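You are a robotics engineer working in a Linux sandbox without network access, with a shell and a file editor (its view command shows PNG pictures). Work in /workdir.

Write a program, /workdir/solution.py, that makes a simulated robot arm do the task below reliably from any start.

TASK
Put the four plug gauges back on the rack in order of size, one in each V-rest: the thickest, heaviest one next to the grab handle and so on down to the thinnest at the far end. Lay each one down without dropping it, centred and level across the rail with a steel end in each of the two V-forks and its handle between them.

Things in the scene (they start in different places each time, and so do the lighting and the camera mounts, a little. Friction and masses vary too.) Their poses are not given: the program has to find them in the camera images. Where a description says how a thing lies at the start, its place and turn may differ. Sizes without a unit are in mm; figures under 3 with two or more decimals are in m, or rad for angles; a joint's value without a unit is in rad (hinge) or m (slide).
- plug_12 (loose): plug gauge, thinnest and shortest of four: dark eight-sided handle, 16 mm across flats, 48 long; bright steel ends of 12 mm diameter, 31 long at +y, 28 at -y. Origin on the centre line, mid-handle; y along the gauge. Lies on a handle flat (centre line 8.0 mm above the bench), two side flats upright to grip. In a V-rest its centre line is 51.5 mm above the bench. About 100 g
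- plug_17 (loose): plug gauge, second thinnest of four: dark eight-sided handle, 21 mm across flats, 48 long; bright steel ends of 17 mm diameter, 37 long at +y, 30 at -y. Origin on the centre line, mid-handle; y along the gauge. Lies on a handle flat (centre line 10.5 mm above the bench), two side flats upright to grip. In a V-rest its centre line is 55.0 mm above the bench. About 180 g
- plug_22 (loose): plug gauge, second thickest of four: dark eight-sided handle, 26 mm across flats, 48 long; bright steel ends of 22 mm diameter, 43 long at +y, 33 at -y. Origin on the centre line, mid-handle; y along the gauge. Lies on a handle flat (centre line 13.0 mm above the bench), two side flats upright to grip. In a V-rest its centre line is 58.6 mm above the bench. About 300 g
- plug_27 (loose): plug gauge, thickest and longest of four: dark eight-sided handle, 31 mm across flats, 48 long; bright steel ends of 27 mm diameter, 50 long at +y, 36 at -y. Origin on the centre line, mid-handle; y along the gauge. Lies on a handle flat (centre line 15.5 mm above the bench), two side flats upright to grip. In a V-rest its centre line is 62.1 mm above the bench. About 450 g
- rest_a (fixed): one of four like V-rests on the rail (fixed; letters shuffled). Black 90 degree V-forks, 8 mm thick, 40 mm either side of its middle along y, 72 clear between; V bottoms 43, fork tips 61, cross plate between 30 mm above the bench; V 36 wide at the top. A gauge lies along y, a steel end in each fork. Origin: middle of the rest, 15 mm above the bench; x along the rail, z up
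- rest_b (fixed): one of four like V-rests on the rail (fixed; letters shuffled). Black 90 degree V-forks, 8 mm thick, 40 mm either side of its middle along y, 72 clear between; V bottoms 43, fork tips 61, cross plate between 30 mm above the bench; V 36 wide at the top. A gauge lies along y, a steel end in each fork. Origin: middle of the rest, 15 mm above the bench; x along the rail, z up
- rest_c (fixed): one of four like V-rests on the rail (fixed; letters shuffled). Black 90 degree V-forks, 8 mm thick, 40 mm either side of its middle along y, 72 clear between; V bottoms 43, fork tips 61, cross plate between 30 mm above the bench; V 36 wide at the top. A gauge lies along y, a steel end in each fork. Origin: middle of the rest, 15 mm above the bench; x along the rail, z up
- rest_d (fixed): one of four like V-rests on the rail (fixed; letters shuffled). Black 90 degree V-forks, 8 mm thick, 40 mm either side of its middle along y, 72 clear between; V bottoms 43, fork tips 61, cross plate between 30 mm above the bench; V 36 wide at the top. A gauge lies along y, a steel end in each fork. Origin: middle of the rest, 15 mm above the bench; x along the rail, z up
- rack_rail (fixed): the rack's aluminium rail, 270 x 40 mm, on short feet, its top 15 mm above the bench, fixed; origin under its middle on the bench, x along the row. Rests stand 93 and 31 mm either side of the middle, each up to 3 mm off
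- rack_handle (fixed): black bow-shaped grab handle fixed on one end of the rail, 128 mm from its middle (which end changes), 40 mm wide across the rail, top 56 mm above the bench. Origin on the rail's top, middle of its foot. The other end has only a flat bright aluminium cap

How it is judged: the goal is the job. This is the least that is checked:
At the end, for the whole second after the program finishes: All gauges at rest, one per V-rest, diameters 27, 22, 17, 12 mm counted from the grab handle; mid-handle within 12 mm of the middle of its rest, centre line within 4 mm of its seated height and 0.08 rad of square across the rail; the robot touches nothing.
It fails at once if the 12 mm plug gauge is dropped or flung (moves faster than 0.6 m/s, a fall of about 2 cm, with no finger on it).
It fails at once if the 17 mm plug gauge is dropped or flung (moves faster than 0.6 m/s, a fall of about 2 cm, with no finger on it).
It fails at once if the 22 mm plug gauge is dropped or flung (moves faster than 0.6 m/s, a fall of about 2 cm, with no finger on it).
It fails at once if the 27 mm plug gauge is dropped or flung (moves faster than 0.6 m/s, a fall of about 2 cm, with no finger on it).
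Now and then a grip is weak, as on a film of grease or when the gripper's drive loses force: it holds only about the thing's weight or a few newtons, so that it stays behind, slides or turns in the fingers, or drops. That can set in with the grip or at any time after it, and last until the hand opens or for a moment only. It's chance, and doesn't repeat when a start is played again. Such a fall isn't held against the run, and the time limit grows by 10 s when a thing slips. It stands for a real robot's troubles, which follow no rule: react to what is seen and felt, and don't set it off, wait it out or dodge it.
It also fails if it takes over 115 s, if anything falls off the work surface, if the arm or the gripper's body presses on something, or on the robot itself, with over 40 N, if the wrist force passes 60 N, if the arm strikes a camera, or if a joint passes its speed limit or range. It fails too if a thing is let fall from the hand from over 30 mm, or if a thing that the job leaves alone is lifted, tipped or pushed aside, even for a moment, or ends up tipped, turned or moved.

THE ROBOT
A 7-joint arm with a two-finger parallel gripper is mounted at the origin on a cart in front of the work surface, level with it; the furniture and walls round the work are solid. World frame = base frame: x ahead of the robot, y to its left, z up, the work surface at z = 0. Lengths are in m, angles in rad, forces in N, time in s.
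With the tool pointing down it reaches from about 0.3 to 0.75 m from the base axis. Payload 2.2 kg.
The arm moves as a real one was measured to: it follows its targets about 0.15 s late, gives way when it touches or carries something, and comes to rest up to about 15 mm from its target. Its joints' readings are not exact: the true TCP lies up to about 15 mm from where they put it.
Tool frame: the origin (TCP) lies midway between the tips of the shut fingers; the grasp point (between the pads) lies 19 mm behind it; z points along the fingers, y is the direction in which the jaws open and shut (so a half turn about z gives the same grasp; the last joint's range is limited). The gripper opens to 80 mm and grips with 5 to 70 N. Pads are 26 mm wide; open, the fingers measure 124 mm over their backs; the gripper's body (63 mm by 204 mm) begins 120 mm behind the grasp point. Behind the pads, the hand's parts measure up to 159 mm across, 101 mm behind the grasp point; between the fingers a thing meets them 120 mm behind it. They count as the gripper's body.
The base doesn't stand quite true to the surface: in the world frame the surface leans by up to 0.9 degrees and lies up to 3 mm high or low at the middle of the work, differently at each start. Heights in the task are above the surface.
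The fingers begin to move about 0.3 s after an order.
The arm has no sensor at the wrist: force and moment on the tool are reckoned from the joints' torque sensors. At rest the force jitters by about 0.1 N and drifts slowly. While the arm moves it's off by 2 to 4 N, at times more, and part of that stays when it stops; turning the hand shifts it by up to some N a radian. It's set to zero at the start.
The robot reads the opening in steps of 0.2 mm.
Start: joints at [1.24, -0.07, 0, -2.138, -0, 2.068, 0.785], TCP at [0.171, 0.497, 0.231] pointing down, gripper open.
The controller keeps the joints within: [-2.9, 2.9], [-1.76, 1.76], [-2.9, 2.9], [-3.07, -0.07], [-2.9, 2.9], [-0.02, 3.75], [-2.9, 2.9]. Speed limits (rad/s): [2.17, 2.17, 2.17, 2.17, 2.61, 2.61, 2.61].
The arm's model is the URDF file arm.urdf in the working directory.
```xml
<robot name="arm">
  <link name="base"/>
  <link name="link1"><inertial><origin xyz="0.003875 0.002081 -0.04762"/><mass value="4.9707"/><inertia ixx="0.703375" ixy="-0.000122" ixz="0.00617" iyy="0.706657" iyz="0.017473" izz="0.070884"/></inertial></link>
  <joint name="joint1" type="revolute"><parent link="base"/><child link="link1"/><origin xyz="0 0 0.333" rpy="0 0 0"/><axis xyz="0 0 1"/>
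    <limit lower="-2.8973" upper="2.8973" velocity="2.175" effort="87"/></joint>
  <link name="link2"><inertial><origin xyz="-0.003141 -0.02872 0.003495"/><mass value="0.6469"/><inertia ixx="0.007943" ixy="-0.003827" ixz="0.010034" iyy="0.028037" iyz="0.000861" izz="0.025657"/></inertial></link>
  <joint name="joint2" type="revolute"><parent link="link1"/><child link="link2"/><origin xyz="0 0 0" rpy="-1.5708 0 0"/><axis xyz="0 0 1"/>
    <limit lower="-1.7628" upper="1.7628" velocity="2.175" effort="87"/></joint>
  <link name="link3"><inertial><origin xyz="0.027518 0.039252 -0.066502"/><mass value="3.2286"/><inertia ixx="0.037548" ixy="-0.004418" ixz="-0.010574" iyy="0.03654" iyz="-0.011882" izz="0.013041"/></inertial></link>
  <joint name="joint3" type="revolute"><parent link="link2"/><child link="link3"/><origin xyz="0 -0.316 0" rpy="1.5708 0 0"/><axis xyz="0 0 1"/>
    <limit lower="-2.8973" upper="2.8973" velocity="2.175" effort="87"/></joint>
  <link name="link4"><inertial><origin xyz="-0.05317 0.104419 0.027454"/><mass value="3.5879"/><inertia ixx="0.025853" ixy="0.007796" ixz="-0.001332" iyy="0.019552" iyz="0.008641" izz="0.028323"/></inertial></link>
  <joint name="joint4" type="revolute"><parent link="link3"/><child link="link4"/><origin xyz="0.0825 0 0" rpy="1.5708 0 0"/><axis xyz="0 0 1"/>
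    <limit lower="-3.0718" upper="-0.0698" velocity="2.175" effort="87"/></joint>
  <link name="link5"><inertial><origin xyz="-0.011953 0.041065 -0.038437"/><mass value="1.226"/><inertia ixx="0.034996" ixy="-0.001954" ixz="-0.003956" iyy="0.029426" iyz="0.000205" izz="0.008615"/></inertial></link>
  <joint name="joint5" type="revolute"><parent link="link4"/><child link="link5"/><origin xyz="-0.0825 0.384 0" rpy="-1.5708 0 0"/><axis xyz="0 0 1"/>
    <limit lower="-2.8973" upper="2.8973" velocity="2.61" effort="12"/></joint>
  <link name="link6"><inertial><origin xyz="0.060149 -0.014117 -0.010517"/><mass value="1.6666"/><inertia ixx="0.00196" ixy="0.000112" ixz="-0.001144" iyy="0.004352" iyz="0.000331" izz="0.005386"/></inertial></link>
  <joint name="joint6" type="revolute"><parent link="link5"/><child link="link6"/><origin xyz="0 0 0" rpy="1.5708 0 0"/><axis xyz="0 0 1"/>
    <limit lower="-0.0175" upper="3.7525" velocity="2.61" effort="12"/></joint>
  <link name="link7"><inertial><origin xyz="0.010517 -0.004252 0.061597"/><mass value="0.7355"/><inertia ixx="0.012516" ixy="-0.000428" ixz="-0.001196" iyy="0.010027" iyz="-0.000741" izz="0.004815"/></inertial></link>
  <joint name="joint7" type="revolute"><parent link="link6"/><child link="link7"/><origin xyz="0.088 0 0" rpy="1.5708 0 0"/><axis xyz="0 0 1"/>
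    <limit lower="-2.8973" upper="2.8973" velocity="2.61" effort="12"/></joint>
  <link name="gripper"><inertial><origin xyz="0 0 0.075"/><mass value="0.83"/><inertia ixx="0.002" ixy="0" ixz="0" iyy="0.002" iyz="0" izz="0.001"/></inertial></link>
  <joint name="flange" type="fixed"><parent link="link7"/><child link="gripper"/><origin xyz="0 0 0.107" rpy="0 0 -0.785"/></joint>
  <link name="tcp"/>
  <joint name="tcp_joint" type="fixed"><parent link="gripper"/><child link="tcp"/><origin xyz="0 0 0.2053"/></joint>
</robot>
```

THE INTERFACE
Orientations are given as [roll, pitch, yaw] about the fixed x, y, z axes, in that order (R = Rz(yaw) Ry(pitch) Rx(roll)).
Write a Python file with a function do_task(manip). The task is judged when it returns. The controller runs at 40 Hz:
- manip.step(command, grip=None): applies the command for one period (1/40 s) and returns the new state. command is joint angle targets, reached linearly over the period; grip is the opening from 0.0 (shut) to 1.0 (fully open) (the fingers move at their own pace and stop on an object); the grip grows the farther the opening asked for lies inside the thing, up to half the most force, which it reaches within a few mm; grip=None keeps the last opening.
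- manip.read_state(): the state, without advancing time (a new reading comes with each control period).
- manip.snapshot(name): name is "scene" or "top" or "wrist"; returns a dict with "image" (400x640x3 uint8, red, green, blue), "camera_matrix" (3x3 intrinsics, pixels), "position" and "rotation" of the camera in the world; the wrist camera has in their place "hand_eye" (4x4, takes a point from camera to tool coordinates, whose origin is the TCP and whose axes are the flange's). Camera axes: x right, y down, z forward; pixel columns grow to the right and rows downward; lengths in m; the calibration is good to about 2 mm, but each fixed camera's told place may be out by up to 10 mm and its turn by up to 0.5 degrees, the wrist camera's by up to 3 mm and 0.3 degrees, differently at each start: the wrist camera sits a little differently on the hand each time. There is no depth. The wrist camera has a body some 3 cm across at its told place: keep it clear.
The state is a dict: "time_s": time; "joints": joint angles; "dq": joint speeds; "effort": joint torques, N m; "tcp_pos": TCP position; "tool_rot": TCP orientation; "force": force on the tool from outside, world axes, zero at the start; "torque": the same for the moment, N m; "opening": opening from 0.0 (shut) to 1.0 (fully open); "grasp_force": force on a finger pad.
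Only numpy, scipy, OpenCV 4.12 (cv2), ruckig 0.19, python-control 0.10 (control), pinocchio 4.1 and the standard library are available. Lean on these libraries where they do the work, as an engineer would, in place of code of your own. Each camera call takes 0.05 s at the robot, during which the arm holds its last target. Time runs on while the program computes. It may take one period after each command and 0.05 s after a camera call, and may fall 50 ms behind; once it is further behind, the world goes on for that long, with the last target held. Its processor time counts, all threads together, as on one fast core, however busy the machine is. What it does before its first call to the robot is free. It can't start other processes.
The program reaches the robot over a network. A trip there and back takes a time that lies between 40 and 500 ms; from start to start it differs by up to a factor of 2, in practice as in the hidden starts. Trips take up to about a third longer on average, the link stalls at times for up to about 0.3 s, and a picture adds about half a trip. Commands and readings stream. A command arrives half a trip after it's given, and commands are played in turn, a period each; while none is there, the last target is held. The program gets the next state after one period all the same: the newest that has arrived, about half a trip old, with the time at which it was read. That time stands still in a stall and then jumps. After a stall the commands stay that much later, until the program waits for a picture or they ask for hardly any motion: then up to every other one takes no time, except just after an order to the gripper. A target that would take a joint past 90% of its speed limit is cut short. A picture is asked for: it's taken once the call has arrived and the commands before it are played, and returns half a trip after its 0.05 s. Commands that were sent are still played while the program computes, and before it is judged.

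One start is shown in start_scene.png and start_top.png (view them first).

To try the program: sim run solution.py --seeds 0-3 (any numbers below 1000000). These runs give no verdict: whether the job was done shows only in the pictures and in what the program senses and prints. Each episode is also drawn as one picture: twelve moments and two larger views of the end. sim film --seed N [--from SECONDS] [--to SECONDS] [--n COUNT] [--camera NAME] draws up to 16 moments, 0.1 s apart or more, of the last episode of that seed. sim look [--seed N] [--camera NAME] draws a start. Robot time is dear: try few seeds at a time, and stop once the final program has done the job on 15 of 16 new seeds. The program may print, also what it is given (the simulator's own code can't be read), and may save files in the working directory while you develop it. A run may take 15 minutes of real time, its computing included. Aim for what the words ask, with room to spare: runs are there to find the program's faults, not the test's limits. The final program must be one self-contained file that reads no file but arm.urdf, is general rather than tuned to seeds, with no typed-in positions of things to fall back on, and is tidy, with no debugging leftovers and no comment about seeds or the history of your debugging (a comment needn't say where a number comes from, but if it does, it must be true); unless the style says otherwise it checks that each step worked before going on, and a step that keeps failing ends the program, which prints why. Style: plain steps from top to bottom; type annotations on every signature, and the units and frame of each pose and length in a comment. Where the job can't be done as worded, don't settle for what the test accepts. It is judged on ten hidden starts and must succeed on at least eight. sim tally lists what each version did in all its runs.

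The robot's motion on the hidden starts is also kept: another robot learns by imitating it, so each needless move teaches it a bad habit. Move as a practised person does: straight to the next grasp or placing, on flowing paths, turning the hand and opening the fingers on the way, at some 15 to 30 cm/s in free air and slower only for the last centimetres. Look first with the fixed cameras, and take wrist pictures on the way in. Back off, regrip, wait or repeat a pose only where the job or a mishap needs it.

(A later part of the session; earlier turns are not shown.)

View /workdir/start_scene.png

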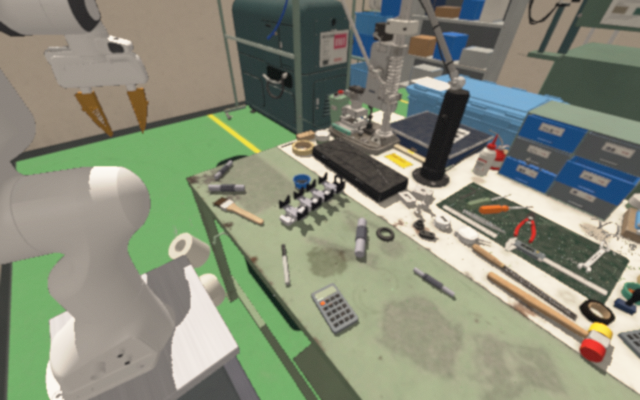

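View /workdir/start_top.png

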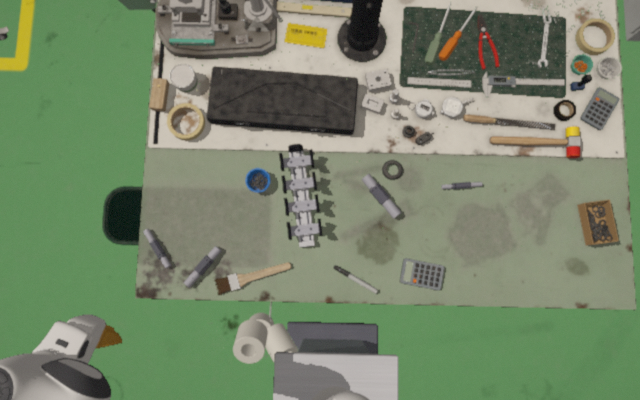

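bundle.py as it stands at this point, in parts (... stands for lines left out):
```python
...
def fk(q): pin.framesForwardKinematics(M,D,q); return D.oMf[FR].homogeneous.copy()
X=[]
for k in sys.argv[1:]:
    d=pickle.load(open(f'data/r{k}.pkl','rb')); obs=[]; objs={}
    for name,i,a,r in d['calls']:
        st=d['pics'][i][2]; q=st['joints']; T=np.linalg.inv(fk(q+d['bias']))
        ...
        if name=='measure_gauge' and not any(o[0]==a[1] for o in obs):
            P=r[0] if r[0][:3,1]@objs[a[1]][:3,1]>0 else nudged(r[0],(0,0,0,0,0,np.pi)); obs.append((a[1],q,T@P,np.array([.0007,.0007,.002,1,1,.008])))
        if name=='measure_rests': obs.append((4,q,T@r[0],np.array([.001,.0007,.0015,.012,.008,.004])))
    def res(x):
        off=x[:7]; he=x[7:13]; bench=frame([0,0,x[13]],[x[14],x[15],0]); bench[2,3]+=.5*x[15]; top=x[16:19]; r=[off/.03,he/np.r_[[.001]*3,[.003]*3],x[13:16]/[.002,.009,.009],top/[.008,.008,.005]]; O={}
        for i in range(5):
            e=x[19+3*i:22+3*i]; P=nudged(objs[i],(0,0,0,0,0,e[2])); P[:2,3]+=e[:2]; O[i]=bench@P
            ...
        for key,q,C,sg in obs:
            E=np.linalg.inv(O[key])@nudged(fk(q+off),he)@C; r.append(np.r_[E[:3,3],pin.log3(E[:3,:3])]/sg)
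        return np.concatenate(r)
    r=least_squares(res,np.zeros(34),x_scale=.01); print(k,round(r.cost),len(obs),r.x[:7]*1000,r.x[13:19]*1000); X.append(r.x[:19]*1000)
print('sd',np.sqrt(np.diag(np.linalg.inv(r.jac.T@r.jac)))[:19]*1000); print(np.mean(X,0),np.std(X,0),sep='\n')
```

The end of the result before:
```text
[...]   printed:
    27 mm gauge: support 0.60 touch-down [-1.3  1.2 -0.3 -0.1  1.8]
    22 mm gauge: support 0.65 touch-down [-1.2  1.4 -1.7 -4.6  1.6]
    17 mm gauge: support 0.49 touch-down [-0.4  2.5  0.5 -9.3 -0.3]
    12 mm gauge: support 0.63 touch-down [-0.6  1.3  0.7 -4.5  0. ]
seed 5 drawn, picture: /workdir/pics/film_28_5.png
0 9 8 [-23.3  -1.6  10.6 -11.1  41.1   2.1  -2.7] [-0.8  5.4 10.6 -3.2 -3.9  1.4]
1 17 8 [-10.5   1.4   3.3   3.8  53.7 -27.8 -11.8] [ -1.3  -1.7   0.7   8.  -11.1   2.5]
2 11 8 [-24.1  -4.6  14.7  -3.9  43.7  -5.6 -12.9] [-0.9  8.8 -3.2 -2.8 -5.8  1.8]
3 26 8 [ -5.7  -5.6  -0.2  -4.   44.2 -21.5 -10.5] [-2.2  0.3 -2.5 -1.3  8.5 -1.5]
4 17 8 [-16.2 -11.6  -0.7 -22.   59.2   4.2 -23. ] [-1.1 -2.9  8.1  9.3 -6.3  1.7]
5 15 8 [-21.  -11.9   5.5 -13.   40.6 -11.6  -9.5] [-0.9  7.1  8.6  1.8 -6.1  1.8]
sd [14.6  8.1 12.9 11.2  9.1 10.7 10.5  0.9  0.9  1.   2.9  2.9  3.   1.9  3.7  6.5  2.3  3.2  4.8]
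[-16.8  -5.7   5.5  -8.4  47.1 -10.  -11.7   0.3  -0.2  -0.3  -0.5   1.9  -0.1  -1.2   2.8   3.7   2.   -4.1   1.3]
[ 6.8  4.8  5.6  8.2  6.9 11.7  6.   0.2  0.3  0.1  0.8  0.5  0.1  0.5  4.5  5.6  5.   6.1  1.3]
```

```bash
cd /workdir; python - <<'E'
s=open('bundle.py').read()
s=s.replace("    def res(x):","    def res(x,obs=obs,objs=objs):").replace("r=[off/.03,","r=[off/.07,").replace("X=[]","X=[];RS=[]").replace("    r=least_squares(res","    RS.append(res); r=least_squares(res")
s+='''
r=least_squares(lambda x:np.concatenate([f(np.r_[x[:7],x[7+27*i:34+27*i]]) for i,f in enumerate(RS)]),np.zeros(7+27*len(RS)),x_scale=.01)
print('shared',round(r.cost),r.x[:7]*1000,np.sqrt(np.diag(np.linalg.inv(r.jac.T@r.jac)))[:7]*1000)
for q in ([0,.3,0,-2.2,0,2.5,-.8],[.7,.5,0,-1.9,0,2.4,0]): q=np.array(q,float); print((fk(q+r.x[:7])-fk(q))[:3,3]*1000)
'''
open('bundle.py','w').write(s)
E
python bundle.py 0 1 2 3 4 5 | tail -3
```

```text
shared 101 [-18.9  -5.5   5.6  -7.9  50.8 -10.8 -16. ] [7.1 3.4 6.3 4.8 3.9 4.7 4.6]
[-6.1 -0.8 -0.8]
[-4.2 -4.  -0.5]
```

```bash
cd /workdir; sed -i 's/READING_BIAS = np.zeros(7)  # rad, true joint angle less its reading/READING_BIAS = np.array([-19, -5, 6, -8, 50, -11, -15]) \/ 1000   # rad, true angle less reading/' solution.py
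cat > extra.py <<'E'

TIP_HEIGHT=-0.004
_pu=pick_up
def pick_up(arm,bench,gauge):
    h=_pu(arm,bench,gauge); L=_m.log; i=max(j for j,l in enumerate(L) if l['st']['opening']*.08>gauge.flats+.015)
    print('shift',np.round(arm.camera_shift*1e3,1),'tip above measured bench',round((L[i]['pos'][2]-bench.level)*1e3,1),'fz',np.round(L[i]['st']['force'][2]-L[i-30]['st']['force'][2],1),'level',round(bench.level*1e3,1)); return h
E
EXTRA=extra.py bash run.sh 6 7
```

```text
seed 6: ran (6.77 s, 0.29 s of it while the program computed)
  peaks (forces smoothed over 0.04 s; joint_speed as a share of its limit): {'wrist_N': 8.41, 'joint_speed': 0.24}
  printed:
    shift [-0.  -2.3  4.2] tip above measured bench 3.6 fz 6.6 level 4.0
    Stopped: the 17 mm gauge slipped out of the fingers.
seed 6 drawn, picture: /workdir/pics/film_29_6.png
seed 7: ran (34.27 s, 0.31 s of it while the program computed)
  peaks (forces smoothed over 0.04 s; joint_speed as a share of its limit): {'wrist_N': 11.67, 'joint_speed': 0.76}
  printed:
    shift [-0.1 -0.6  3.8] tip above measured bench 6.2 fz 7.0 level 1.8
    17 mm gauge: support 0.48 touch-down [ 1.6  1.8 -1.3 -6.8 -1.8]
    shift [-0.1 -0.6  3.8] tip above measured bench 4.7 fz 9.6 level 1.9
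    12 mm gauge: support 0.52 touch-down [ 0.8  0.1  0.9  2.2 -1.3]
    shift [-0.1 -0.6  3.8] tip above measured bench 4.7 fz 10.4 level -4.3
    22 mm gauge: support 0.60 touch-down [ 0.4  1.1  4.6 -3.4 -4.5]
    shift [-0.1 -0.6  3.8] tip above measured bench 4.1 fz 8.5 level -3.6
    27 mm gauge: support 0.46 touch-down [ 2.1  0.3 -1.8 -5.1  2.8]
seed 7 drawn, picture: /workdir/pics/film_30_7.png
```

```bash
cd /workdir; python -c "
import pickle,numpy as np
np.set_printoptions(precision=1,suppress=True,linewidth=170)
for l in pickle.load(open('data/r6.pkl','rb'))['log'][-70::2]: print(round(l['st']['time_s'],2),l['pos']*1e3,l['st']['force'],round(l['st']['opening']*80,1),round(l['st']['grasp_force'],1))"; sim film --seed 6 --from 3.8 --to 6.7 --n 12 --camera wrist
```

```text
3.64 [418.3 435.8  19.1] [ 0.4 -2.7 -1.6] 39.0 0.0
3.68 [418.4 435.8  15.9] [-0.6 -2.7 -0. ] 39.0 0.0
3.73 [418.4 435.8  13.1] [-0.2 -1.4  1.6] 39.0 0.0
3.79 [418.3 435.7  10.5] [-0.1 -2.8  1. ] 39.0 0.0
3.83 [418.3 435.7   9. ] [ 0.5 -3.3 -0.1] 39.0 0.0
3.89 [418.4 435.7   7.6] [-1.2 -3.6  8.3] 39.0 5.1
3.94 [418.5 435.9   7.7] [-1.7 -3.1  6.3] 39.0 3.5
3.99 [418.5 435.8   7.7] [-2.  -3.4  6.1] 39.0 3.5
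4.04 [418.5 435.8   7.7] [-1.6 -3.3  6.2] 39.0 3.7
4.09 [418.5 435.8   7.7] [-1.6 -3.3  6.4] 39.0 3.7
4.13 [418.5 435.8   7.7] [-1.6 -3.2  6.7] 39.0 3.6
4.19 [418.5 435.7   7.6] [-1.2 -3.   7. ] 39.0 3.9
4.23 [418.5 435.7   7.6] [-1.1 -3.   7.2] 39.0 3.9
4.3 [418.5 435.7   7.6] [-1.4 -2.9  7.2] 39.0 3.9
4.34 [418.4 435.7   7.6] [-1.3 -2.8  7.4] 39.0 4.0
4.39 [418.4 435.7   7.5] [-1.7 -2.1  7.2] 38.6 4.1
4.44 [418.4 435.7   7.6] [-0.4  0.5  6.4] 35.7 3.3
4.49 [418.4 435.7   7.6] [ 0.6 -0.4  5.6] 31.4 3.4
4.54 [418.4 435.8   7.6] [ 0.5 -0.6  6.4] 26.7 3.5
4.59 [418.4 435.7   7.6] [ 0.7 -1.7  6.7] 21.7 3.8
4.64 [418.4 435.7   7.6] [ 0.4 -0.9  6.5] 18.4 36.5
4.69 [418.4 435.7   7.6] [ 0.3 -1.3  6.5] 18.4 36.5
4.74 [418.4 435.7   7.6] [ 0.1 -1.4  6.6] 18.4 36.5
4.79 [418.4 435.7   7.6] [ 0.  -1.5  6.7] 18.4 36.5
4.84 [418.3 435.5   7.4] [ 1.2 -1.4  4.5] 18.4 18.7
4.89 [418.4 435.2   7.3] [-0.  -1.1  5. ] 18.8 15.0
4.93 [418.5 435.2   7.3] [-0.  -1.8  4. ] 18.8 14.4
4.99 [418.8 435.1   7.9] [-0.7 -2.2 -0.4] 18.8 13.7
5.04 [418.7 434.9   9.1] [ 0.5 -1.5 -3.6] 18.8 13.9
5.09 [418.5 434.4  12. ] [ 0.1 -2.1 -4.6] 18.8 14.3
5.14 [418.3 434.3  17.5] [-1.2 -2.5 -4.5] 18.2 14.3
5.19 [418.5 434.5  25.8] [ 0.4 -3.3 -1.2] 13.0 1.0
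5.24 [419.  435.1  36.8] [ 1.4 -3.6 -1.1] 4.8 0.0
5.29 [419.5 435.6  49.3] [ 0.4 -2.8 -0.1] 1.7 0.0
5.34 [419.7 435.9  62.4] [-1.  -0.5  0.1] 0.6 0.0
picture: /workdir/pics/part_0_6.png
```

View /workdir/pics/part_0_6.png

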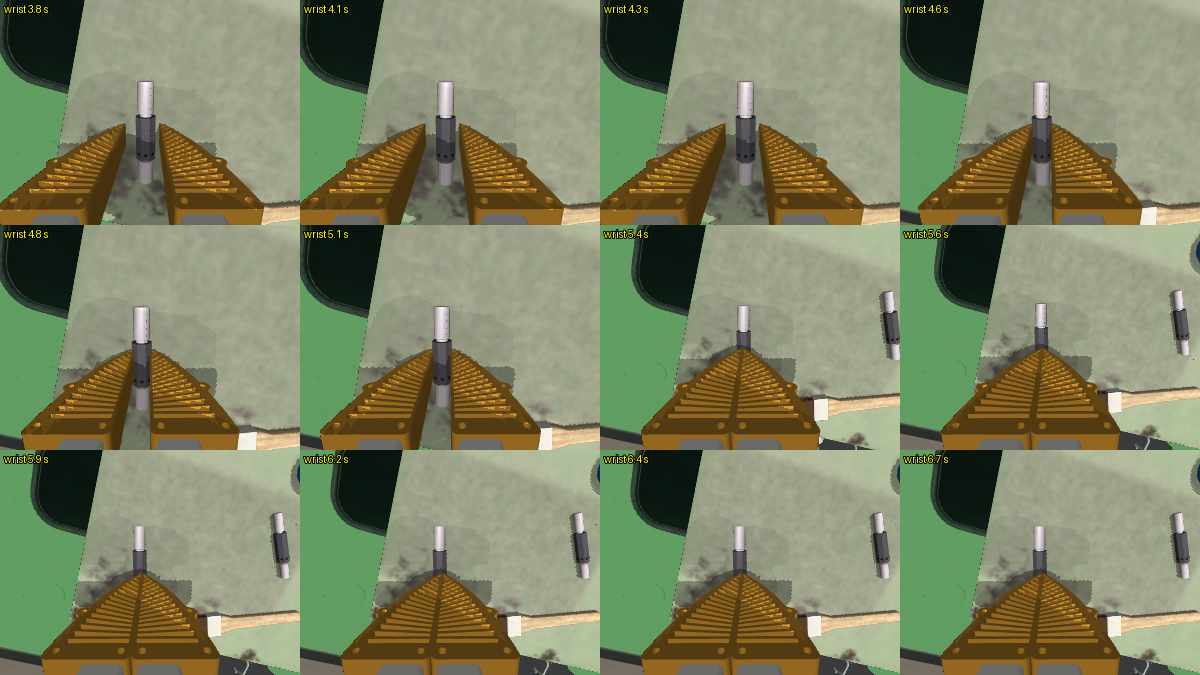

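```bash
cd /workdir; python - <<'E'
s=open('solution.py').read()
def rep(a,b,n=1):
    global s
    assert s.count(a)>=1,a
    s=s.replace(a,b)
def between(a,b,new):
    global s
    i=s.index(a); j=s.index(b,i) if b else len(s); s=s[:i]+new+s[j:]
rep('''(-0.013, 0.04, -0.035), (-0.013, 0.05, -0.035)])
''','''(-0.013, 0.04, -0.035), (-0.013, 0.05, -0.035)]
                      ) - (0, 0, 0.0033)
''')
between("# The last 35 mm","PERIOD =",'''# The last 35 mm of the open +y finger as the wrist camera sees it: corners, m, tool frame.
FINGER_TIP = np.array([(0.0122, 0.04, -0.0033), (-0.013, 0.04, -0.0033), (0.0122, 0.0414, -0.0033),
                       (0.013, 0.0484, -0.0183), (0.013, 0.0584, -0.0383), (0.013, 0.04, -0.0383),
                       (-0.013, 0.04, -0.0383), (-0.013, 0.05, -0.0383)])

''')
rep("TIP_HEIGHT = 0.003     # m, fingertips above the handle's underside at a grasp","TIP_HEIGHT = 0.004     # m, TCP above the handle's underside at a grasp\nPAD_GIVE = 0.0025      # m, by which the opening reads less than a handle gripped in it")
rep("from collections.abc import Callable, Iterable, Sequence\n","from collections.abc import Callable, Iterable, Sequence\nfrom copy import copy\n")
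rep("from dataclasses import dataclass","from dataclasses import dataclass, field")
rep("self.fingers = cv2.dilate","self.hidden = cv2.dilate"); rep("view.fingers","view.hidden")
rep('''    def plan(self''','''    def without(self, solids: list[Solid]) -> View:
        """The same view with these solids (world frame) hidden, as the fingers are."""
        mask = np.zeros(self.hidden.shape, np.uint8)
        for corners, _ in solids:
            cv2.fillConvexPoly(mask, cv2.convexHull(self.pixels(corners).astype(np.int32)), 1)
        view = copy(self)
        view.hidden = self.hidden | (cv2.dilate(mask, np.ones((7, 7), np.uint8)) > 0)
        return view

    def plan(self''')
between("def find_gauges(","    image = cv2.merge",'''def find_gauges(view: View) -> dict[Gauge, Frame]:
    """World poses of the gauges that the overhead picture shows within the arm's reach."""
''')
rep("len(wanted), len(spots)","len(GAUGES), len(spots)"); rep("enumerate(wanted)","enumerate(GAUGES)")
between("    found = {wanted[row]","\n\n# ------",'''    found = {GAUGES[row]: poses[row, column]
             for row, column in zip(*linear_sum_assignment(-scores)) if scores[row, column] > 0.6}
    for gauge, pose in found.items():
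        pose[2, 3] = gauge.flats / 2
    return found
''')
between("def slide(","def fit(",'''def slide(view: View, shape: Shape, starts: Iterable[Array], reach: int) -> list[Array]:
    """Each start slid by its x and y, up to `reach` pixels, onto the picture's edges; best first."""
    slopes: dict[int, list[Array]] = {}
    results = []
    for start in starts:
        _, pixels, normals, tones = outline(view, shape(start), 6)
        for tone in set(tones) - set(slopes):
            soft = cv2.GaussianBlur(view.tones[tone], (0, 0), 1.5)
            dx, dy = (cv2.Sobel(soft, cv2.CV_32F, 1 - k, k) / 8 for k in (0, 1))
            scale = ~view.hidden / (cv2.magnitude(dx, dy) + 0.06)
            slopes[tone] = [np.pad(dx * scale, reach), np.pad(dy * scale, reach)]
        score = np.zeros((reach + 1, reach + 1), np.float32)
        for (x, y), (nx, ny), tone in zip(np.round(pixels).astype(int), normals.tolist(), tones):
            dx, dy = (s[y:y + 2 * reach + 1:2, x:x + 2 * reach + 1:2] for s in slopes[tone])
            score += np.maximum(-nx * dx - ny * dy, 0) ** 2 / len(pixels)
        row, column = np.unravel_index(score.argmax(), score.shape)
        wanted = view.pixels(corners_of(shape(start))).mean(axis=0) + 2 * np.array([column, row]) - reach
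        axes = np.eye(len(start))[:2]
        for _ in range(2):
            middles = np.array([view.pixels(corners_of(shape(start + 0.001 * axis))).mean(axis=0)
                                for axis in (0, *axes)])
            start = start + 0.001 * np.linalg.solve((middles[1:] - middles[0]).T, wanted - middles[0]) @ axes
        results.append((score.max(), start))
    return [start for _, start in sorted(results, key=itemgetter(0), reverse=True)]


''')
rep("from itertools import permutations\n","from itertools import permutations\nfrom operator import itemgetter\n")
rep("sorted(hits, key=lambda hit: -hit[0])","sorted(hits, key=itemgetter(0), reverse=True)")
between("def measure_gauge(","def measure_rests(",'''def gauge_shape(gauge: Gauge, pose: Frame) -> Shape:
    """The gauge in the world as a function of a nudge to its pose."""
    solids = gauge_solids(gauge)

    def shape(change: Array) -> list[Solid]:
        return placed(nudged(pose, change), solids)
    return shape


def measure_gauge(view: View, gauge: Gauge, guess: Frame, reach: int = 44,
                  slope: float = 0.02) -> tuple[Frame, float]:
    """World pose of a gauge lying either way round near a guess, and the fit's support.

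    It may be `reach` pixels from the guess, and its slope may differ by about `slope` rad.
    """
    fits = []
    for pose in (guess, nudged(guess, (0, 0, 0, 0, 0, np.pi))):
        shape = gauge_shape(gauge, pose)
        start = slide(view, shape, [z * np.eye(6)[2] for z in (-0.012, 0, 0.012)], reach)[0]
        change, support = fit(view, shape, (0.02, 0.02, 0.02, slope, 0.02, 0.1), start)
        fits.append((nudged(pose, change), support))
    return max(fits, key=itemgetter(1))


def measure_held(view: View, gauge: Gauge, guess: Frame) -> tuple[Frame, float]:
    """World pose of the gauge between the fingers, where it may have slid or turned."""
    shape = gauge_shape(gauge, guess)
    change, support = fit(view, shape, (0.002, 0.003, 0.001, 0.02, 0.02, 0.02))
    turned = [angle * np.eye(6)[3] for angle in (-0.6, -0.4, -0.2, 0, 0.2, 0.4, 0.6)]
    for start in slide(view, shape, turned, 24)[:2]:
        other, other_support = fit(view, shape, (0.002, 0.02, 0.006, 0.4, 0.02, 0.02), start)
        if other_support > support + 0.08:
            change, support = other, other_support
    return nudged(guess, change), support


def search_gauge(view: View, gauge: Gauge, below: Array, others: list[Solid]) -> Frame | None:
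    """World pose of a fallen gauge around a point on the bench (m), apart from other solids."""
    view = view.without(others)
    middle = frame(below, (0, 0, 0))
    starts = [np.array([0, 0, z, 0, 0, yaw]) for z in (gauge.flats / 2, 0.055)
              for yaw in np.radians(np.arange(0, 360, 9))[::2] + np.radians(4.5) * (z > 0.05)]
    spots = slide(view, gauge_shape(gauge, middle), starts, 150)[:6]
    pose, support = max((measure_gauge(view, gauge, nudged(middle, spot), 10, 0.3) for spot in spots),
                        key=itemgetter(1))
    if support < 0.5:
        return None
    pitch, yaw = heading(pose[:3, 1], 0)
    if abs(pitch) < 0.12:
        pose, _ = measure_gauge(view, gauge, frame(pose[:3, 3], (0, 0, yaw - np.pi / 2)), 10)
    return pose


''')
between("def measure_rests(","\n\n# ------",'''def measure_rests(view: View, rack: Frame, filled: Iterable[Gauge]) -> tuple[Frame, dict[Gauge, Frame]]:
    """The rack frame and each gauge's seat, both in the world, from a rough rack frame."""
    halves = [(np.array([(sx * x, sy * y, z) for x, z in HALF_FORK for y in FORK_Y]), BLACK)
              for sx in (1, -1) for sy in (1, -1)]
    rests = [halves + [(corners + (0, 0, gauge.seated), COVER)
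                       for corners, _ in gauge_solids(gauge) if gauge in filled] for gauge in GAUGES]

    def forks(change: Array) -> list[Solid]:
        """The forks for a nudge to the rack frame and each rest's shift along the rail."""
        return placed(nudged(rack, change), [(corners + (x, 0, 0), tone)
                                             for x, rest in zip(REST_X + change[6:], rests)
                                             for corners, tone in rest])
    start = slide(view, forks, [z * np.eye(10)[2] for z in (-0.01, 0, 0.01)], 36)[0]
    change, support = fit(view, forks, (0.02, 0.02, 0.02, 0.015, 0.015, 0.1) + (0.002,) * 4, start)
    if support < 0.4:
        raise Mishap("the wrist camera cannot make out the rests")
    rack = nudged(rack, change)
    return rack, {gauge: nudged(rack, (x, 0, gauge.seated, 0, 0, 0))
                  for gauge, x in zip(GAUGES, REST_X + change[6:])}
''')
between("def covers(","# ------","")
rep('''    drop = start[2] - goal[2] - creep
''','''    creep = min(creep, start[2] - goal[2])
    drop = start[2] - goal[2] - creep
''')
rep('''        self.recent = deque''','''        self.home = self.aim
        self.recent = deque''')
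rep('''    def jacobian(self''','''    def grips(self, gauge: Gauge) -> bool:
        """Whether the fingers are stopped by something as wide as the gauge's handle."""
        return self.gap < gauge.flats and abs(self.opening() + PAD_GIVE - gauge.flats) < 0.003

    def jacobian(self''')
between("@dataclass\nclass Bench",None,'''@dataclass
class Bench:
    """What is known of the scene. All poses are in the world frame."""
    rack: Frame
    seats: dict[Gauge, Frame]  # where each gauge belongs
    poses: dict[Gauge, Frame]  # where each gauge was last seen or left
    homes: dict[Gauge, Frame] = field(default_factory=dict)  # free spots that gauges came from
    done: set[Gauge] = field(default_factory=set)
    level: float = 0.0         # m, height of the bench where it was last measured


def survey(arm: Arm) -> Bench:
    """Find the rack and all the gauges with the overhead camera."""
    for _ in range(MAX_TRIES):
        view = arm.overhead_view()
        poses = find_gauges(view)
        if len(poses) == len(GAUGES):
            rack = find_rack(view)
            return Bench(rack, {gauge: nudged(rack, (x, 0, gauge.seated, 0, 0, 0))
                                for gauge, x in zip(GAUGES, REST_X)}, poses)
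    raise Mishap("the overhead camera does not show all four gauges")


def next_gauge(arm: Arm, bench: Bench) -> Gauge:
    """The first gauge of the order with the shortest empty-handed travel."""
    def distance(order: Sequence[Gauge]) -> float:
        starts = [arm.aim[:2]] + [bench.seats[gauge][:2, 3] for gauge in order]
        return sum(np.linalg.norm(bench.poses[gauge][:2, 3] - start)
                   for gauge, start in zip(order, starts))
    return min(permutations(gauge for gauge in GAUGES if gauge not in bench.done), key=distance)[0]


def hand_yaw(pose: Frame, near: Sequence[float]) -> float:
    """Hand yaw (rad) along a world frame's y axis: in the last joint's range, close to others."""
    straight = np.arctan2(pose[1, 3], pose[0, 3]) + np.pi / 4  # yaw with the last joint at zero
    yaws = heading(pose[:3, 1], straight)[1] + np.array([-np.pi, 0, np.pi])
    yaws = yaws[abs(yaws - straight) < 2.55]
    return float(yaws[((yaws[:, None] - near) ** 2).sum(axis=1).argmin()])


def go_above(arm: Arm, bench: Bench, spot: Array, yaw: float, gap: float | None = None,
             alarm: Callable[[], bool] = never) -> bool:
    """Travel to above a world point (m), setting the fingers' gap (m) once they are clear."""
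    height = max(bench.level + TRAVEL_HEIGHT, spot[2] + 0.04)
    path, clear = travel_path(arm.aim, np.r_[spot[:2], height, 0, yaw], max(height - arm.aim[2], 0))
    arm.trimming = False
    return arm.follow(path, alarm, None if gap is None else (clear, gap))


def push_alarm(arm: Arm, limit: float) -> Callable[[], bool]:
    """An alarm for a force on the tool that differs from the present one by over a limit (N)."""
    before = arm.state["force"].copy()

    def pushed() -> bool:
        return np.linalg.norm(arm.state["force"] - before) > limit
    return pushed


def grasp_pose(gauge: Gauge, pose: Frame, near: float) -> Hand:
    """Hand pose, with a yaw near a given one, that grips a gauge at its balance point."""
    pitch, yaw = heading(pose[:3, 1], near)
    hand = np.r_[pose[:3, 3] + balance_point(gauge) * pose[:3, 1], np.clip(pitch, -0.5, 0.5), yaw]
    hand[:3] += hand_frame(hand)[:3, 2] * (gauge.flats / 2 - TIP_HEIGHT)
    return hand


def pick_up(arm: Arm, bench: Bench, gauge: Gauge) -> Frame:
    """Go to a gauge, look at it and grip it; returns its pose in the tool frame."""
    guess = bench.poses[gauge]
    yaw = hand_yaw(guess, [arm.aim[4], hand_yaw(bench.seats[gauge], [arm.aim[4]])])
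    go_above(arm, bench, guess[:3, 3], yaw, gauge.flats + 0.034)

    pose, support = measure_gauge(arm.wrist_view(), gauge, guess)
    if support < 0.45:
        raise Mishap(f"the wrist camera cannot make out the {gauge}")
    if not bench.homes:  # the first close look shows how far out the overhead camera is
        for other in (bench.rack, *bench.seats.values(), *bench.poses.values()):
            other[:2, 3] += pose[:2, 3] - first_seen
    bench.poses[gauge] = pose
    if gauge not in bench.homes:
        bench.homes[gauge] = pose
        bench.level = pose[2, 3] - gauge.flats / 2

    path = descent_path(arm.aim, grasp_pose(gauge, pose, yaw), 0.012)
    arm.gap, arm.trimming = gauge.flats + 0.018, True
    # The fingers start late, so they are ordered shut just before the hand arrives.
    if not arm.follow(path, push_alarm(arm, 18), (len(path) - 8, gauge.flats - 0.011)):
        raise Mishap(f"the fingers met something on the way down to the {gauge}")
    arm.hold(lambda: arm.opening() < gauge.flats + 0.008, 1.5)
    arm.trimming = False
    if not arm.hold(lambda: arm.grips(gauge) and arm.state["grasp_force"] > FIRM_GRIP, 0.8):
        raise Mishap(f"no firm grip on the handle of the {gauge}")

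    held = np.linalg.inv(arm.tool()) @ pose  # the pads then centre it and square it up
    return (frame(held[:3, 3] * (1, 0, 1), (0, heading(held[:3, 1], 0)[0], 0))
            @ frame((0, 0, 0), (np.pi, 0, np.sign(held[0, 1]) * np.pi / 2)))


def carry(arm: Arm, bench: Bench, gauge: Gauge) -> None:
    """Take the gripped gauge to above its rest."""
    seat = bench.seats[gauge]
    pushed = push_alarm(arm, 25)

    def trouble() -> bool:
        """A weak grip counts only while there is still room to stop short of the rack."""
        far = np.linalg.norm(arm.aim[:2] - seat[:2, 3]) > 0.16
        return pushed() or not arm.grips(gauge) or (far and arm.state["grasp_force"] < FIRM_GRIP)

    arm.load = gauge.mass
    if not go_above(arm, bench, seat[:3, 3], hand_yaw(seat, [arm.aim[4]]), alarm=trouble):
        raise Mishap(f"the {gauge} slipped or caught on something")


def seat_gauge(arm: Arm, bench: Bench, gauge: Gauge, held: Frame) -> None:
    """Look, then lower the gauge (held: its pose in the tool frame) until its rest bears it."""
    view, tool = arm.wrist_view(), arm.tool()
    pose, support = measure_held(view, gauge, tool @ held)
    held = np.linalg.inv(tool) @ pose
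    turn = heading(held[:3, 1], 0)[0]
    if not arm.grips(gauge) or support < 0.3 or abs(turn) > 0.45 or abs(held[0, 3]) > 0.02:
        raise Mishap(f"the {gauge} has slipped in the fingers")
    bench.rack, bench.seats = measure_rests(view.without(placed(pose, gauge_solids(gauge))),
                                            bench.rack, bench.done)
    seat = bench.seats[gauge]
    bench.level = seat[2, 3] - gauge.seated
    pitch, yaw = heading(seat[:3, 1], arm.aim[4])
    goal = np.r_[seat[:3, 3], pitch + turn, yaw]
    goal[:3] -= hand_frame(goal)[:3, :3] @ held[:3, 3]

    pushed, hanging = push_alarm(arm, 20), arm.state["force"][2]

    def trouble() -> bool:
        return pushed() or not arm.grips(gauge)

    def borne() -> bool:
        return (arm.state["force"][2] - hanging > 9.81 * gauge.mass + 2
                and np.abs(arm.state["dq"]).max() < 0.03)

    path = descent_path(arm.aim, goal - PRESS * UP, 0.015)
    touch = int(np.argmax(path[:, 2] < goal[2] + 0.001))
    arm.trimming = True
    if not arm.follow(path[:touch], trouble):
        raise Mishap(f"the {gauge} slipped or met something above its rest")
    arm.trimming, arm.load = False, 0.0
    arm.follow(path[touch:])
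    while not arm.hold(borne, 0.4) and arm.grips(gauge) and arm.aim[2] > goal[2] - 0.011:
        arm.follow(blend(arm.aim, [(0, ramp(PRESS, CREEP_SPEED), -PRESS * UP)]))
    print(f"{gauge}: support {support:.2f} turn {turn:.3f} touch-down {np.round((arm.pose() - goal) * 1000, 1)} aim {(arm.aim[2] - goal[2]) * 1000:.1f}")
    if not (arm.grips(gauge) and borne() and abs(arm.pose()[2] - goal[2]) < 0.008):
        raise Mishap(f"the {gauge} did not settle in its rest")
    bench.poses[gauge] = arm.tool() @ held


def let_go(arm: Arm, gauge: Gauge) -> None:
    """Open just clear of the handle, easing off any pressure meanwhile."""
    arm.gap, arm.load = gauge.flats + 0.012, 0.0
    ease = arm.pose()[2] - arm.aim[2]
    arm.follow(blend(arm.aim, [(6, ramp(abs(ease), CREEP_SPEED), ease * UP)]))
    if not arm.hold(lambda: arm.opening() > gauge.flats + 0.006, 1.5):
        raise Mishap("the fingers do not open")


def put_back(arm: Arm, bench: Bench, gauge: Gauge) -> None:
    """Lay a badly held gauge down where it came from, unless it is lost on the way."""
    def lost() -> bool:
        return not arm.grips(gauge)

    home = bench.homes[gauge]
    goal = grasp_pose(gauge, home, hand_yaw(home, [arm.aim[4]]))
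    if np.linalg.norm(goal[:2] - arm.aim[:2]) > 0.02:
        if not go_above(arm, bench, goal[:3], goal[4], alarm=lost):
            return
    arm.load = 0.0
    arm.follow(descent_path(arm.aim, goal, 0.025), push_alarm(arm, 25))
    let_go(arm, gauge)


def is_seated(pose: Frame, seat: Frame) -> bool:
    """Whether a gauge's world pose is that of lying squarely and centred in a seat."""
    local = np.linalg.inv(seat) @ pose
    return bool((abs(local[:3, 3]) < (0.006, 0.007, 0.008)).all() and abs(local[0, 1]) < 0.06)


def look_for(arm: Arm, bench: Bench, gauge: Gauge, spot: Array) -> bool:
    """Search for a gauge with the wrist camera from above a world point (m)."""
    go_above(arm, bench, spot, arm.aim[4], FULL_OPENING)
    arm.hold(lambda: arm.opening() > FULL_OPENING - 0.005, 1.0)
    others = [solid for other in GAUGES if other != gauge
              for solid in placed(bench.poses[other], gauge_solids(other))]
    pose = search_gauge(arm.wrist_view(), gauge, np.r_[spot[:2], bench.level], others)
    if pose is None:
        return False
    bench.poses[gauge] = pose
    if is_seated(pose, bench.seats[gauge]):
        bench.done.add(gauge)
    return True


def recover(arm: Arm, bench: Bench, gauge: Gauge) -> None:
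    """Empty the hand and find the gauge again: right below, from overhead, or on the rack."""
    if arm.grips(gauge):
        put_back(arm, bench, gauge)
    arm.load = 0.0
    if arm.gap < gauge.flats:
        arm.gap = gauge.flats + 0.012
    if look_for(arm, bench, gauge, np.r_[arm.aim[:2], bench.level]):
        return
    go_above(arm, bench, arm.home[:3] - (0, 0, 0.04), arm.home[4])
    seen = find_gauges(arm.overhead_view())
    arm.aim[4] = arm.aim[4]
    spots = [seen[gauge]] if gauge in seen else []
    for spot in spots + [bench.seats[GAUGES[1]], bench.seats[GAUGES[2]]]:
        go_above(arm, bench, spot[:3, 3], hand_yaw(spot, [arm.aim[4]]))
        if look_for(arm, bench, gauge, spot[:3, 3]):
            return
    raise Mishap(f"the {gauge} is nowhere to be seen")


def misplaced(arm: Arm, bench: Bench) -> list[Gauge]:
    """Lift the hand off the rack and tell which gauges are not seen in their seats."""
    go_above(arm, bench, np.r_[arm.aim[:2], bench.level], arm.aim[4])
    view = arm.wrist_view()
    wrong = []
    for gauge in GAUGES:
        pose, support = measure_gauge(view, gauge, bench.seats[gauge], 12)
        print(gauge, round(support, 2), np.round((np.linalg.inv(bench.seats[gauge]) @ pose)[:3, 3] * 1000, 1))
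        if support < 0.3 or not is_seated(pose, bench.seats[gauge]):
            wrong.append(gauge)
    return wrong


def rack_gauges(arm: Arm) -> None:
    bench = survey(arm)
    tries = dict.fromkeys(GAUGES, 0)
    while len(bench.done) < len(GAUGES):
        gauge = next_gauge(arm, bench)
        tries[gauge] += 1
        if tries[gauge] > MAX_TRIES:
            raise Mishap(f"{MAX_TRIES} tries at the {gauge} have failed")
        try:
            held = pick_up(arm, bench, gauge)
            carry(arm, bench, gauge)
            seat_gauge(arm, bench, gauge, held)
            let_go(arm, gauge)
            bench.done.add(gauge)
        except Mishap as mishap:
            print(f"Recovering: {mishap}.")
            recover(arm, bench, gauge)
        if len(bench.done) == len(GAUGES):
            for gauge in misplaced(arm, bench):
                print(f"Recovering: the {gauge} is not in its seat.")
                bench.done.remove(gauge)
                recover(arm, bench, gauge)


def do_task(manip: Any) -> None:
    arm = Arm(manip)
    try:
        rack_gauges(arm)
        print("All four gauges are in their rests.")
    except Mishap as mishap:
        print(f"Stopped: {mishap}.")
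''')
rep('''        for other in (bench.rack, *bench.seats.values(), *bench.poses.values()):
            other[:2, 3] += pose[:2, 3] - first_seen
''','''        error = pose[:2, 3] - guess[:2, 3]
        for other in (bench.rack, *bench.seats.values(), *bench.poses.values()):
            other[:2, 3] += error
''')
rep("    arm.aim[4] = arm.aim[4]\n","")
rep("alarm: Callable[[], bool] = lambda: False","alarm: Callable[[], bool] = never")
rep("class Arm:",'def never() -> bool:\n    return False\n\n\nclass Arm:')
rep("MAX_TRIES = 4 ","PRESS = 0.003          # m, aimed below a seat so that the rest takes the weight\nFIRM_GRIP = 24.0       # N on a pad\nMAX_TRIES = 4 ")
open('solution.py','w').write(s)
E
cat > t6.py <<'E'
from solution import *
import pickle,sys,time
np.set_printoptions(precision=1,suppress=True,linewidth=190)
M=pin.buildModelFromUrdf('arm.urdf'); D=M.createData(); FR=M.getFrameId('tcp')
def fk(q): pin.framesForwardKinematics(M,D,q); return D.oMf[FR].homogeneous.copy()
def views(k):
    d=pickle.load(open(f'data/r{k}.pkl','rb')); sh=[c for c in d['calls'] if c[0]=='camera_error'][0][3]
    return d,lambda i:View(d['pics'][i][1],fk(d['pics'][i][2]['joints']+d['bias'])@frame(sh,(0,0,0))@d['pics'][i][1]['hand_eye'])
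if __name__=='__main__':
  rng=np.random.default_rng(0)
  for k in (0,1,2,3,4,5):
    d,V=views(k)
    for name,i,a,r in d['calls']:
        if name=='measure_held':
            g=GAUGES[a[1]]; v=V(i); t=time.time(); p,s=measure_held(v,g,a[2]); t=time.time()-t; E=np.linalg.inv(a[2])@p
            e=np.array([0,rng.uniform(-.012,.012),rng.uniform(-.002,.005),rng.uniform(-.4,.4),0,0]); p2,s2=measure_held(v,g,nudged(a[2],e)); E2=np.linalg.inv(p)@p2
            print(k,g,round(s,2),E[:3,3]*1e3,round(E[2,1],3),round(t,3),'| perturbed',e[1:4]*1e3,round(s2,2),E2[:3,3]*1e3,round(E2[2,1],3))
        if name=='measure_rests': seats=r[1]
    v=V(len(d['pics'])-1)
    for j,g in enumerate(GAUGES):
        p,s=measure_gauge(v,g,seats[j],12); E=np.linalg.inv(seats[j])@p
        t=time.time(); q=search_gauge(v,g,np.r_[d['log'][-1]['pos'][:2],0],[x for m,o in enumerate(GAUGES) if m!=j for x in placed(seats[m],gauge_solids(o))])
        print('   final',g,round(s,2),E[:3,3]*1e3,round(E[0,1],3),'search',None if q is None else (np.linalg.inv(seats[j])@q)[:3,3]*1e3,round(time.time()-t,2))
E
python t6.py
```

```text
0 27 mm gauge 0.57 [-0.3 -2.6 -0.4] 0.016 0.054 | perturbed [   3.3   -0.1 -367.2] 0.56 [ 0. -0. -0.] 0.002
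0 12 mm gauge 0.66 [-0.3  3.1  0. ] -0.008 0.042 | perturbed [-11.6   3.7 330.2] 0.67 [-0.   0.  -0.1] -0.01
0 17 mm gauge 0.5 [ 0.3 -3.  -0.3] 0.008 0.046 | perturbed [ 2.6  3.1 34.9] 0.51 [-0.  -0.1 -0.2] 0.009
0 22 mm gauge 0.61 [ 0.2 -3.5 -0. ] 0.01 0.047 | perturbed [  10.4    3.7 -397.8] 0.7 [ 0.  -0.1 -0.2] 0.005
   final 27 mm gauge 0.61 [ 1.  -0.3  0.4] 0.012 search None 0.52
   final 22 mm gauge 0.71 [0.8 0.8 0. ] -0.002 search None 0.49
   final 17 mm gauge 0.65 [ 0.5 -0.3  2.5] 0.01 search [ 0.3 -0.3  1.9] 0.5
   final 12 mm gauge 0.63 [-1.   0.1  0.7] -0.011 search None 0.43
1 17 mm gauge 0.75 [-0.1  3.2 -0. ] -0.006 0.045 | perturbed [  8.6  -1.8 183.7] 0.72 [-0.   0.1 -0.5] -0.014
1 12 mm gauge 0.44 [ 0.2 -0.2 -0.1] -0.0 0.043 | perturbed [-7.8  4.  33.2] 0.42 [-0.4 -6.9  4.1] 0.037
1 27 mm gauge 0.51 [-0.1  2.9 -0.1] -0.009 0.05 | perturbed [  -4.8    1.  -377.3] 0.5 [ 0.2 -0.3  1.2] -0.031
1 22 mm gauge 0.54 [-0.1  2.7  0.3] -0.006 0.047 | perturbed [ -9.    2.7 117.8] 0.56 [ 0.1 -0.1  0.7] 0.012
   final 27 mm gauge 0.51 [ 1.3 -2.9 -2.4] 0.009 search [ 1.7 -2.4 -4.1] 0.48
   final 22 mm gauge 0.68 [ 0.  -2.  -1.3] -0.001 search [0.1 7.8 0.6] 0.49
   final 17 mm gauge 0.66 [-1.   6.1 -1.5] 0.012 search [-1.5  5.9 -2.8] 0.46
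   final 12 mm gauge 0.64 [-0.8 -1.6  0.1] -0.018 search None 0.39
2 27 mm gauge 0.52 [ 0.1 -1.6  0.2] -0.01 0.042 | perturbed [  2.8   0.7 397.8] 0.54 [-0.   0.   0.3] -0.005
2 17 mm gauge 0.61 [ 0.2 -2.5  0.2] 0.001 0.038 | perturbed [ 11.5   2.8 120.4] 0.64 [-0.1 -0.4  0.9] -0.008
2 12 mm gauge 0.64 [ 0.1 -3.2 -1.5] 0.021 0.035 | perturbed [   4.5    0.7 -291.9] 0.6 [ 0.  -0.   0.1] -0.004
2 22 mm gauge 0.52 [ 0.1 -3.4  0.9] 0.016 0.039 | perturbed [   5.3    1.7 -151.8] 0.55 [-0.  -0.1  0.3] -0.001
   final 27 mm gauge 0.55 [ 1.4  0.2 -0.9] -0.011 search [ 1.2  0.4 -0.4] 0.46
   final 22 mm gauge 0.64 [0.4 0.5 0.7] -0.002 search [0.3 0.7 1.9] 0.45
   final 17 mm gauge 0.55 [-0.9  1.7 -1. ] -0.007 search [-1.   0.3 -1.7] 0.43
   final 12 mm gauge 0.67 [-1.3  0.4  1. ] 0.009 search None 0.36
3 12 mm gauge 0.65 [-0.1  2.3  0.3] -0.005 0.035 | perturbed [ -0.3   4.2 347.2] 0.64 [0.  0.1 0.3] -0.001
3 17 mm gauge 0.66 [ 0.1 -1.9 -0. ] 0.008 0.037 | perturbed [  -3.4    2.  -142.5] 0.71 [ 0.  -0.  -0.2] 0.008
3 22 mm gauge 0.52 [-0.1 -0.   0.3] 0.013 0.04 | perturbed [  2.3   0.4 -86.7] 0.52 [ 0.  -0.   0.6] 0.019
3 27 mm gauge 0.59 [ 0.2 -2.9  0.4] 0.034 0.043 | perturbed [ 9.4 -0.4 98.5] 0.6 [-0.   0.2 -0.4] 0.019
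   final 27 mm gauge 0.66 [-1.5 -2.4  2.5] 0.002 search [-1.5 -2.3  3. ] 0.47
   final 22 mm gauge 0.7 [-1.1  0.7  0.8] -0.004 search [-1.2  1.   0.3] 0.53
   final 17 mm gauge 0.62 [-0.3  1.   2.2] 0.005 search None 0.44
   final 12 mm gauge 0.72 [-2.4 -0.8  0.6] -0.007 search None 0.42
4 12 mm gauge 0.58 [ 0.2 -1.3  0.2] 0.007 0.04 | perturbed [-10.    3.8 229.7] 0.56 [-0.1 -0.3  0.7] 0.065
4 22 mm gauge 0.59 [ 0.2 -4.1  1.2] 0.043 0.045 | perturbed [  -6.3    4.1 -353.1] 0.59 [-0.  -0.   0.1] -0.002
4 27 mm gauge 0.5 [ 0.6  1.  -0.4] 0.005 0.047 | perturbed [ -3.9  -0.9 -39.7] 0.55 [ 0.  -4.  -0.8] -0.029
4 17 mm gauge 0.63 [ 0.3 -2.7  0.3] 0.019 0.042 | perturbed [   7.1   -0.4 -358.4] 0.69 [-0.  -0.1  0.5] 0.01
   final 27 mm gauge 0.62 [1.5 1.9 0.7] -0.023 search None 0.49
   final 22 mm gauge 0.73 [0.2 0.  1.3] -0.017 search [ 1.  -0.2 -0.9] 0.49
   final 17 mm gauge 0.63 [ 0.8  0.4 -0.5] -0.005 search [0.7 0.6 1.4] 0.47
   final 12 mm gauge 0.54 [-0.8 -1.3 -0.1] 0.011 search None 0.41
5 27 mm gauge 0.58 [-0.1 -1.7  0.2] 0.01 0.047 | perturbed [  -2.3   -0.6 -327.4] 0.53 [ 0.1 -0.1  0.8] 0.022
5 22 mm gauge 0.61 [-0.1 -0.1 -0.2] 0.003 0.045 | perturbed [  1.9   0.1 137.6] 0.65 [ 0.   0.1 -0.1] 0.002
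5 17 mm gauge 0.49 [-0.  -2.4 -0.1] -0.003 0.042 | perturbed [  -7.2    4.6 -107.9] 0.51 [0.4 0.4 3.8] -0.052
5 12 mm gauge 0.6 [-0.1  1.8 -0. ] -0.007 0.039 | perturbed [ -9.5   2.4 341.7] 0.63 [0.1 0.  0.8] -0.015
   final 27 mm gauge 0.62 [ 0.9 -0.   0.1] 0.018 search None 0.49
   final 22 mm gauge 0.7 [ 1.6 -0.   0.6] -0.02 search None 0.46
   final 17 mm gauge 0.72 [ 2.3 -1.  -4.8] 0.013 search [ 2.5 -0.9 -5.3] 0.47
   final 12 mm gauge 0.65 [ 0.1  0.3 -0.2] 0.002 search [0.1 0.4 0.3] 0.44
```

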